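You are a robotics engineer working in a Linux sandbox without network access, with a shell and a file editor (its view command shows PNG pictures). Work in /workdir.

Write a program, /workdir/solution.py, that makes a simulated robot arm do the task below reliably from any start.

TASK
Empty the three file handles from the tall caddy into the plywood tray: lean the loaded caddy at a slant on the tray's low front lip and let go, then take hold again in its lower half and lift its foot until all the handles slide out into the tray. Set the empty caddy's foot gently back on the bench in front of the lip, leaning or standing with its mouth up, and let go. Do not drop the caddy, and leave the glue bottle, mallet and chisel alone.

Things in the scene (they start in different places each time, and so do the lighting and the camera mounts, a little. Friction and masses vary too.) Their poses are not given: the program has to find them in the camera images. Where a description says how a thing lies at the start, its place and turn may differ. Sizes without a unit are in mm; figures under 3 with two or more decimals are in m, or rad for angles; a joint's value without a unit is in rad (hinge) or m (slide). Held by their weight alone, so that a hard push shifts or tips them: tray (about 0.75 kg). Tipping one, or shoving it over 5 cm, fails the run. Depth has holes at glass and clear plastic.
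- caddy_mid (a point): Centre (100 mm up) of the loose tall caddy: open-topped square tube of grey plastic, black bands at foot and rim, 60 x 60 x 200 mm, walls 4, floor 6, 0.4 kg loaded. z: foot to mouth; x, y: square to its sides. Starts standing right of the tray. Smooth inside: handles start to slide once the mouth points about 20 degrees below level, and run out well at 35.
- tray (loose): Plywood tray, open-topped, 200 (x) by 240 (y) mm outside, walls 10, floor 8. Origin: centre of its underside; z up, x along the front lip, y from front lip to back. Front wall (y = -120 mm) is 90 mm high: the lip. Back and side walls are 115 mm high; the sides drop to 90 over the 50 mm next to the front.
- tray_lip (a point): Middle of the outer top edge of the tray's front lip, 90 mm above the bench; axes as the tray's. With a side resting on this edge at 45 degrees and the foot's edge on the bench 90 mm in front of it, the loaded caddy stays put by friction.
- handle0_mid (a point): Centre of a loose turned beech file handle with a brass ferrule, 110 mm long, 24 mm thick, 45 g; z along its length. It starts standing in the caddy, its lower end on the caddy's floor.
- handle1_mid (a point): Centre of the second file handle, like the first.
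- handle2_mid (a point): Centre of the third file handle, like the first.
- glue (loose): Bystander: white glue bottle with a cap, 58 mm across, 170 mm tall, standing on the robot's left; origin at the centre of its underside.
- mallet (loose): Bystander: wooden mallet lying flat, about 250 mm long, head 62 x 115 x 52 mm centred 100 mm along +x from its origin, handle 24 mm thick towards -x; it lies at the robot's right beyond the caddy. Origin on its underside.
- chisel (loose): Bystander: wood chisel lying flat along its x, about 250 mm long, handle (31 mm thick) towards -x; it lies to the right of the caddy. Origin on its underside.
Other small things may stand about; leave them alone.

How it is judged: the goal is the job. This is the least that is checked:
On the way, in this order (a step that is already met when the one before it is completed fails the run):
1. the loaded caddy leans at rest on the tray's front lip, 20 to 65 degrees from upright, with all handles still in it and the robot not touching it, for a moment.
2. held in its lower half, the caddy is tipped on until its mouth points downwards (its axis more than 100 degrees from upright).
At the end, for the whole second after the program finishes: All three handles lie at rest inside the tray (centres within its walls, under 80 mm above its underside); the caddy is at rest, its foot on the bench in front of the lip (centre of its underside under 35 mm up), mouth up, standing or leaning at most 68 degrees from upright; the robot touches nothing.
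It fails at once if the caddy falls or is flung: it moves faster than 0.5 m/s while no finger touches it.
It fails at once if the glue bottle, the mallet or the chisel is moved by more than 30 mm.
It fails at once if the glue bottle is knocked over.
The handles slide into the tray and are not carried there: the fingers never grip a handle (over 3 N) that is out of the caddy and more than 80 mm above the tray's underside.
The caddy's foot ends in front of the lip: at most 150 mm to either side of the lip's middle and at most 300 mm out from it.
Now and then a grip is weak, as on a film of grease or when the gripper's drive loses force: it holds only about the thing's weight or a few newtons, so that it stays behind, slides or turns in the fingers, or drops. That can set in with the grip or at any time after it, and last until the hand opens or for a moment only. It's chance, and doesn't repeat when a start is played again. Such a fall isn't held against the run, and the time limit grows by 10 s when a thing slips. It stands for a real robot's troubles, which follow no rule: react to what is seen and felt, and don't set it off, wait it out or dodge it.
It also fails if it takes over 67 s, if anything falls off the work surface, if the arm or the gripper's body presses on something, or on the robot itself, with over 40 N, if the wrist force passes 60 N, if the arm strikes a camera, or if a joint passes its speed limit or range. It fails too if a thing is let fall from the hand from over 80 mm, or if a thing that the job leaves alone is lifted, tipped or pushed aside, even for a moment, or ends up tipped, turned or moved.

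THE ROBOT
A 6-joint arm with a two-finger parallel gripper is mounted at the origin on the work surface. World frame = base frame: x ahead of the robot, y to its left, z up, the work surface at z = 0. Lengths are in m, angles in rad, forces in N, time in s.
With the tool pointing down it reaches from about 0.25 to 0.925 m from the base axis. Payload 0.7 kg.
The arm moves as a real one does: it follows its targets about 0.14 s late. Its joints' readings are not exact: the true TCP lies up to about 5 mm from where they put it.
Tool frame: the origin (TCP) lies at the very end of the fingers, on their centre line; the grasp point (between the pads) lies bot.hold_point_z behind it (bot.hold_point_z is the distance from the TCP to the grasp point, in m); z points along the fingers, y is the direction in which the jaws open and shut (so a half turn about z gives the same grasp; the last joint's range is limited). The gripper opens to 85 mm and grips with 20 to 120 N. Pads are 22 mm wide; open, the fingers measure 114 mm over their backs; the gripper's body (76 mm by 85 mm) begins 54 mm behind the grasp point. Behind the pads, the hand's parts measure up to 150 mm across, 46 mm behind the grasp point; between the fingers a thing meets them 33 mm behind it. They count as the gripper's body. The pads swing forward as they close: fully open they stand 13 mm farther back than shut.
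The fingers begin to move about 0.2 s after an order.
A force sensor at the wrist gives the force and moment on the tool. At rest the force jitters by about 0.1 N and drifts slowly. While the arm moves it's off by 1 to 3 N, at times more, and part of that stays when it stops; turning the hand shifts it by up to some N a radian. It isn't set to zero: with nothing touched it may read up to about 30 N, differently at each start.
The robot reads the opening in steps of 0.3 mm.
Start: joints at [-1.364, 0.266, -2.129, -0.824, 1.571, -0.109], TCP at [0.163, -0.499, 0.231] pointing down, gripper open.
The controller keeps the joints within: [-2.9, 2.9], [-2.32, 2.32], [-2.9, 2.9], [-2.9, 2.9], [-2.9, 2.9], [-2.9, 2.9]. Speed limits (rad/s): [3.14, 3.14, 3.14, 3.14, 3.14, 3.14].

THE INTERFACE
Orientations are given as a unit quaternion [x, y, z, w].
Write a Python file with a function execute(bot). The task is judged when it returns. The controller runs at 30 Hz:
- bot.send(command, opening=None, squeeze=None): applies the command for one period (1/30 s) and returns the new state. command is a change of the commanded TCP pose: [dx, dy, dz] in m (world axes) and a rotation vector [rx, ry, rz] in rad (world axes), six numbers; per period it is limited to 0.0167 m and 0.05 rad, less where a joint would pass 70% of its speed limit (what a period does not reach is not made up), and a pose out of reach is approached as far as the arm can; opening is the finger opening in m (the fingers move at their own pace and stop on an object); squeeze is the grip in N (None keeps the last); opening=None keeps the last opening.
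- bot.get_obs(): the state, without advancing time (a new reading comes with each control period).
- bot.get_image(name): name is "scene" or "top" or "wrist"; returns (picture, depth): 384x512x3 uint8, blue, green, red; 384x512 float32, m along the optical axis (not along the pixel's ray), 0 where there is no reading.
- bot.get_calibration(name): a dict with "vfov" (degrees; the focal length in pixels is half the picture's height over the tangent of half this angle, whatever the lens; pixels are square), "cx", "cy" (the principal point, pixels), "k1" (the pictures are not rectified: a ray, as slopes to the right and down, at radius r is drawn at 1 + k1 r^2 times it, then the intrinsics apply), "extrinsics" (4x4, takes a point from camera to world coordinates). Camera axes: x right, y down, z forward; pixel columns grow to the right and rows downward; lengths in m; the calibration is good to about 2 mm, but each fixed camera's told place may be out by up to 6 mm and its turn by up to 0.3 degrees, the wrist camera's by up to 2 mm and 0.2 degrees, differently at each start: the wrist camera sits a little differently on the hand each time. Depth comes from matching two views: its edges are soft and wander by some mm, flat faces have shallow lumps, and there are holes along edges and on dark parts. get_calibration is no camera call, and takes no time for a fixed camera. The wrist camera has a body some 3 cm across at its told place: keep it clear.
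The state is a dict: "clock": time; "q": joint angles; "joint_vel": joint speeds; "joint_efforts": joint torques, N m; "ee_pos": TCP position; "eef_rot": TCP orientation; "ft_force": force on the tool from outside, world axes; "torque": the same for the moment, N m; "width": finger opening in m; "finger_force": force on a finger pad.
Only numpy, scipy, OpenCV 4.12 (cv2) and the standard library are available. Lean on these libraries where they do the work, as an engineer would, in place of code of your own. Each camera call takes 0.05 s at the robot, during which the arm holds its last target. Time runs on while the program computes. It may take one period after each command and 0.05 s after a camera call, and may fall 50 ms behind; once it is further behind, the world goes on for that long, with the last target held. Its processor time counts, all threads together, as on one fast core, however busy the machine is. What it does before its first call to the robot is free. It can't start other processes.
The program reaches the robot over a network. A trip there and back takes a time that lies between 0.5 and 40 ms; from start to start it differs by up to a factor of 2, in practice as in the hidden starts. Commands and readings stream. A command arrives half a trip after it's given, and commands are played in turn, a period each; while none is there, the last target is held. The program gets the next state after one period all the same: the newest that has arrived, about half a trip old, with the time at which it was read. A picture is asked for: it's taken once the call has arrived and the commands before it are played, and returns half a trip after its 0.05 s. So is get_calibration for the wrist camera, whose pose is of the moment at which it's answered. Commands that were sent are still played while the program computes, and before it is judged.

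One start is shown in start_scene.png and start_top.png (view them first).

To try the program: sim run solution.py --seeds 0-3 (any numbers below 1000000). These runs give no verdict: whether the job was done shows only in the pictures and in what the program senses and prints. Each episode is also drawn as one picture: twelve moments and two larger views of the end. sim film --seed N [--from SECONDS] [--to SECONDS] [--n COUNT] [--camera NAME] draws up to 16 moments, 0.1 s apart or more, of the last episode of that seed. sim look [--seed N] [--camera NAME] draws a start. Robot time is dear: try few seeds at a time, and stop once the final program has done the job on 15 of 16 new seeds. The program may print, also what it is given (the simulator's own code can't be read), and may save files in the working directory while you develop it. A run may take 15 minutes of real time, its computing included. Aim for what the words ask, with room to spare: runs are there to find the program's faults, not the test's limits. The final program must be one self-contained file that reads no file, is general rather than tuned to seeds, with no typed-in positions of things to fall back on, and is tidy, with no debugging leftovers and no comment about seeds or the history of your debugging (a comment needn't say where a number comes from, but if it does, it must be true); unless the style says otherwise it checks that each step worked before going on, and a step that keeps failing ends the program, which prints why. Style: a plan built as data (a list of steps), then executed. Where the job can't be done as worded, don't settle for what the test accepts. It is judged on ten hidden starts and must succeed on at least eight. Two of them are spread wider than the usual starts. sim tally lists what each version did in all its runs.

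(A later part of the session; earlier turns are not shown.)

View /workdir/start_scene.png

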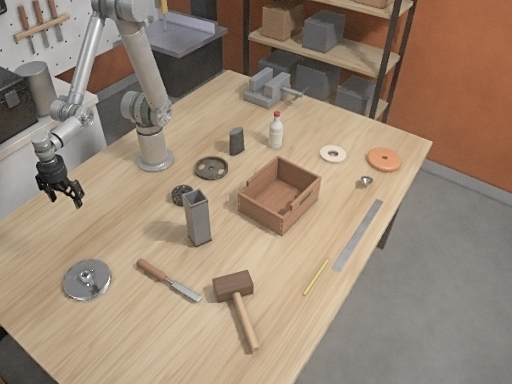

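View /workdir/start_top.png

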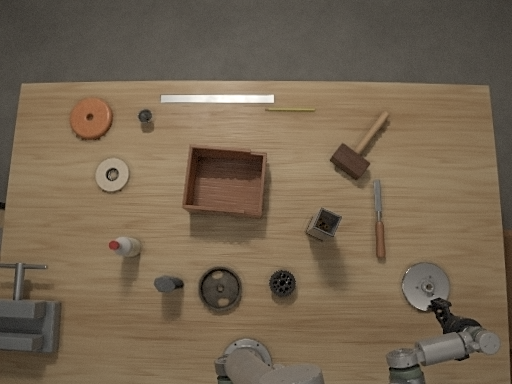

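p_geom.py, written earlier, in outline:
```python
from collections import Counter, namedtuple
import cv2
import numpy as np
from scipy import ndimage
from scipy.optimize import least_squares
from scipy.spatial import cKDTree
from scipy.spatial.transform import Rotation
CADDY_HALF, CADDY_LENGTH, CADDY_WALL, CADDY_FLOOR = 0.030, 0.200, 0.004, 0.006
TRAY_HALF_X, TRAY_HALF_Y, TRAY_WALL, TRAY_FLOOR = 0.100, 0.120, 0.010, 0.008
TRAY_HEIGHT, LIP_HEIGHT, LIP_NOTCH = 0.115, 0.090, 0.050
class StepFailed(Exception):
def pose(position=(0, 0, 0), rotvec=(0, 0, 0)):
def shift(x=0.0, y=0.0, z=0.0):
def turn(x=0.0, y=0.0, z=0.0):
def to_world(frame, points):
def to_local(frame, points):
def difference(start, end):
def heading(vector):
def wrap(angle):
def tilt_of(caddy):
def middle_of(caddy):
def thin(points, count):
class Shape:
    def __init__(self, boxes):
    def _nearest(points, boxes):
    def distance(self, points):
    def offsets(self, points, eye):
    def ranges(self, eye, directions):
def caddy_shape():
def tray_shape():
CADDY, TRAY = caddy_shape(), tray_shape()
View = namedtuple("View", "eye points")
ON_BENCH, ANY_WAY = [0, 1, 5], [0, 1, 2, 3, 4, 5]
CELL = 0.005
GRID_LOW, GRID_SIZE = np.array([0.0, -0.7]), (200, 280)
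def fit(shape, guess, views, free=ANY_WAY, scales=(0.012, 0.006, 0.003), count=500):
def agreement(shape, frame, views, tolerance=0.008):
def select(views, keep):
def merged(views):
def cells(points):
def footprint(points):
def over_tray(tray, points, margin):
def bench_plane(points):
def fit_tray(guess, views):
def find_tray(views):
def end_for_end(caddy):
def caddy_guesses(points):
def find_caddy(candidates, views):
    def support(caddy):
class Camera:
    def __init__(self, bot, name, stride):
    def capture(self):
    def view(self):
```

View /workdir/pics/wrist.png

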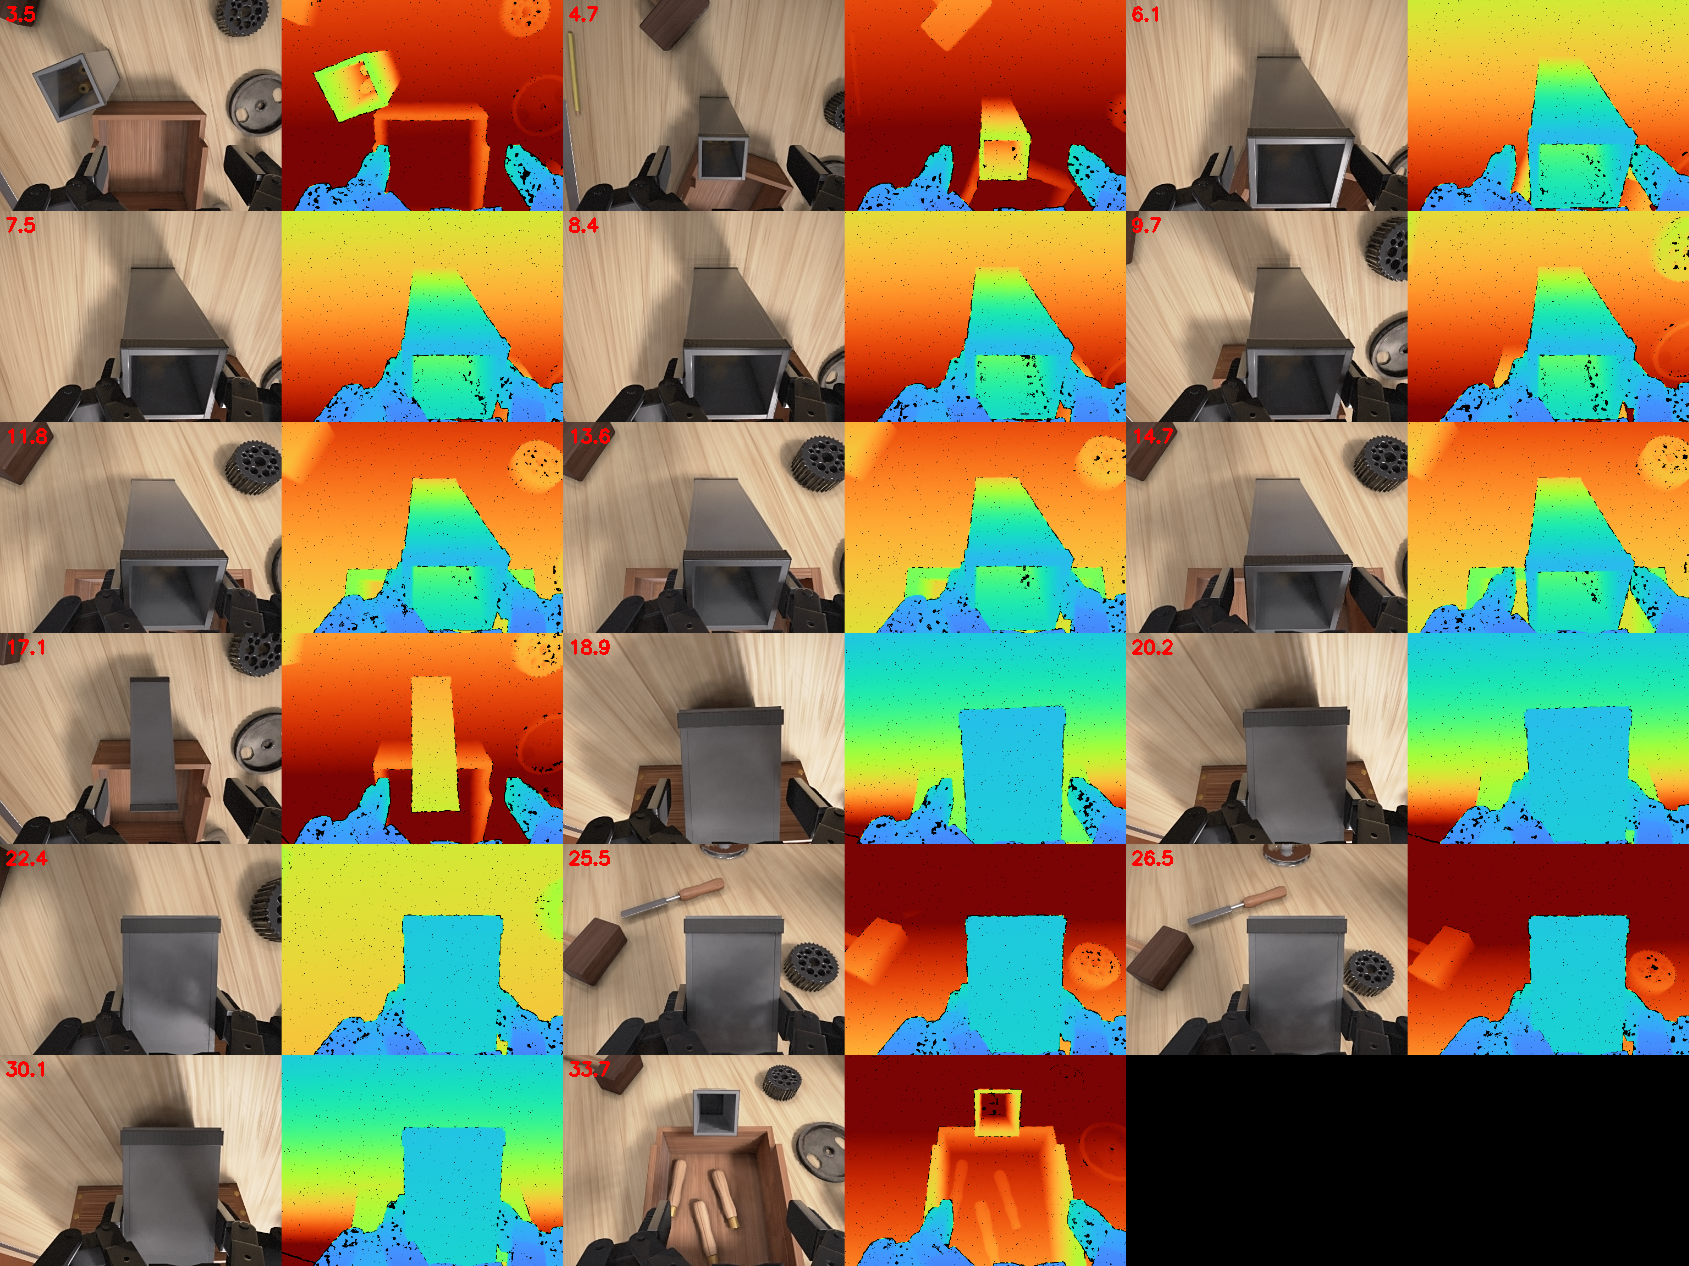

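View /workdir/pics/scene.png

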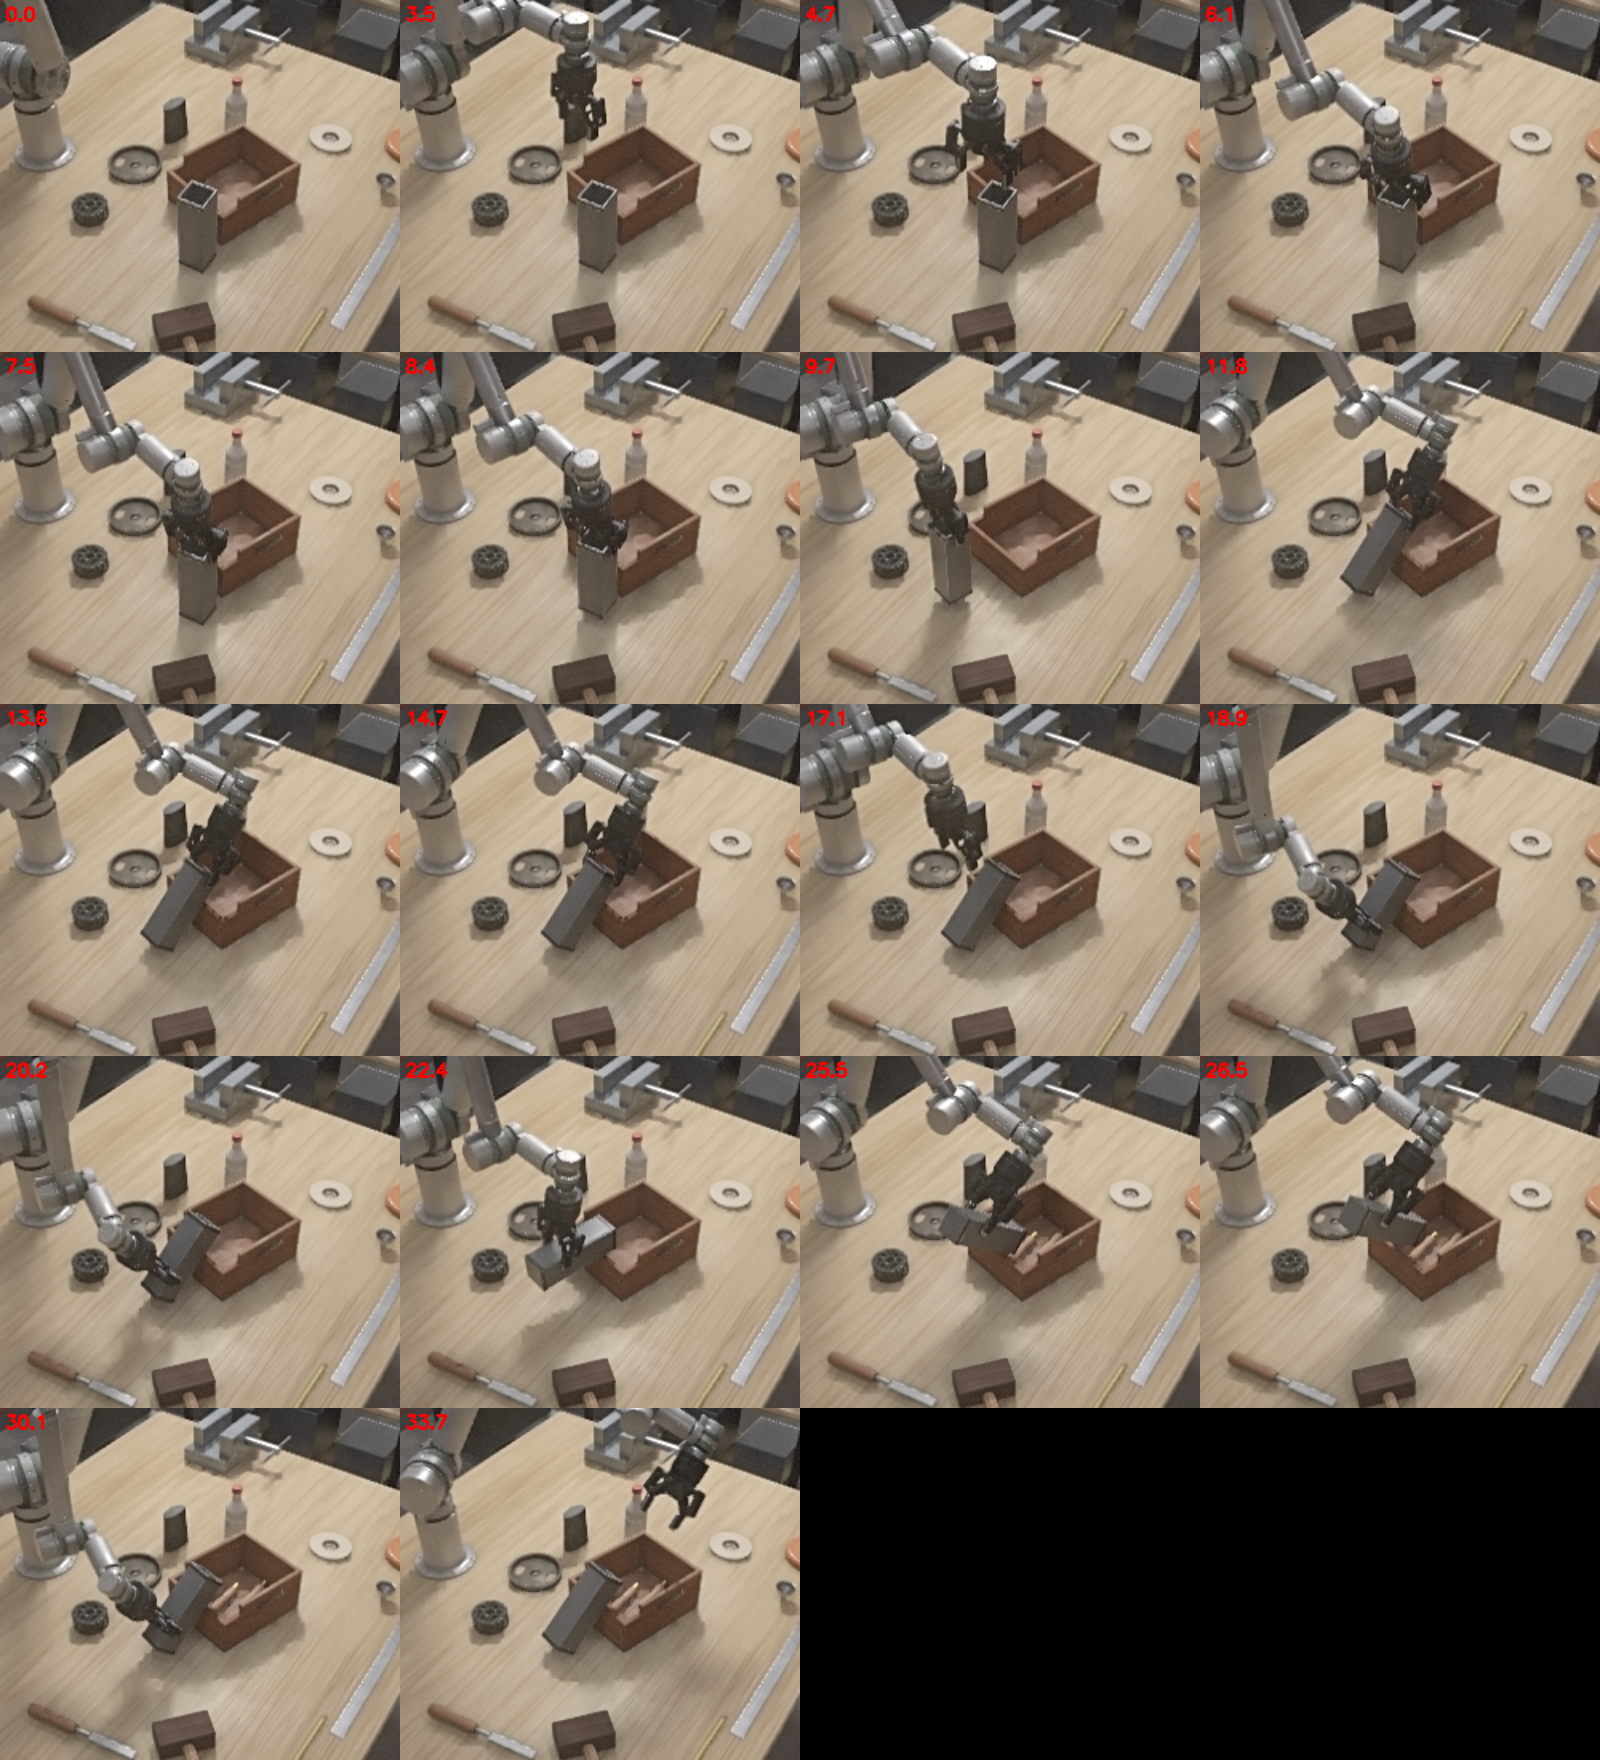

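```bash
cd /workdir; cat > t2.py <<'E'
from p_geom import *
import pickle
np.set_printoptions(precision=4,suppress=True,linewidth=200)
steps,ims,marks=pickle.load(open('data/log3356939.pkl','rb'))
O=[o for c,o in steps if o['width']>.08]
R=Rotation.from_quat([o['eef_rot'] for o in O]).as_matrix();F=np.array([o['ft_force'] for o in O])
A=np.concatenate([R,np.tile(np.eye(3)[:,2:],(len(R),1,1))],2).reshape(-1,4)
x=np.linalg.lstsq(A,F.ravel())[0];r=(A@x-F.ravel()).reshape(-1,3);print(x,r.std(0),abs(r).max(0))
print([pickle.load(open(f'data/seed{s}.pkl','rb'))['obs']['ft_force'].round(1) for s in range(12)])
print([(round(o['clock'],2),round(o['finger_force'])) for c,o in steps if 21.3<o['clock']<21.8])
def fk(q,p):
    T=shift(z=p[0])@turn(z=q[0])@turn(y=-q[1])@shift(z=p[1])@turn(y=-q[2])@shift(z=p[2])@turn(y=q[3]*p[6]+p[7])@shift(y=p[3])
    return T
O=[o for c,o in steps[::10]]
# product-of-exponentials fit about the first sample
q0=O[0]['q'];T0=pose(O[0]['ee_pos'],Rotation.from_quat(O[0]['eef_rot']).as_rotvec())
print(np.array([o['q'] for o in O]).min(0),np.array([o['q'] for o in O]).max(0))
for n,i in marks: print(n,steps[i-1][1]['q'])
E
python3 t2.py
```

```text
[ -8.5031  -6.4688   0.6771 -14.3766] [0.5258 0.9698 0.9158] [1.9767 2.5969 2.9292]
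[array([  4.6,   8.9, -14.9]), array([ 1.3, -8.5, -3.9]), array([ -0.3,  -3.2, -12.8]), array([ 4.2, -0. ,  0.4]), array([-10.5,  -0.9,  -3.2]), array([  2. , -10.5,  -2.1]), array([-4.7, 11.9,  1.3]), array([ 2.5, -8.3,  0.9]), array([-0.2,  0.4,  7.5]), array([-4.6, -3.1, -6.6]), array([ 3. , 15.4,  9. ]), array([-7. ,  4.5, -5.3])]
[(21.32, 75), (21.35, 75), (21.38, 76), (21.42, 76), (21.45, 75), (21.48, 77), (21.52, 77), (21.55, 25), (21.58, 18), (21.62, 80), (21.65, 80), (21.68, 80), (21.72, 80), (21.75, 80), (21.78, 80)]
[-1.3641 -0.0802 -2.4783 -1.4462  0.7825 -0.1091] [ 0.4071  0.6997 -1.7088 -0.089   2.164   2.4102]
tray [-0.1858  0.0483 -2.2109 -0.6878  1.5697  1.6717]
caddy [-0.3528  0.2695 -1.9309 -0.6318  1.5696  1.1298]
at [-0.3173  0.4263 -2.1003 -0.8896  1.7303  1.1696]
closed [-0.3168  0.4273 -2.101  -0.8922  1.7308  1.1699]
lifted [-0.3168  0.3878 -2.0805 -0.8285  1.7308  1.1699]
carried [-0.4378  0.2342 -2.3791 -1.0161  1.7417  1.4159]
tilted [ 0.1395  0.4291 -2.2027 -0.7887  1.0363  2.0735]
down [ 0.1404  0.4559 -2.2108 -0.8245  1.0346  2.0736]
open [ 0.1403  0.457  -2.2118 -0.8245  1.0356  2.0736]
look [-0.3768  0.1023 -2.2942 -0.808   1.7428  1.4771]
at2 [-0.5291  0.6974 -2.4708 -1.431   2.1634  1.3   ]
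closed2 [-0.5273  0.6995 -2.4709 -1.4334  2.164   1.3008]
level [-0.2563  0.4468 -2.437  -1.3027  1.3994  1.6251]
poured [ 0.0936  0.3621 -2.1803 -0.5539  0.7828  2.1506]
up [ 0.0936  0.31   -2.1501 -0.4711  0.7828  2.1506]
back [-0.5239  0.6922 -2.476  -1.4462  2.163   1.3026]
peek [ 0.4139  0.4738 -1.6966 -0.0729  1.035   2.4223]
```

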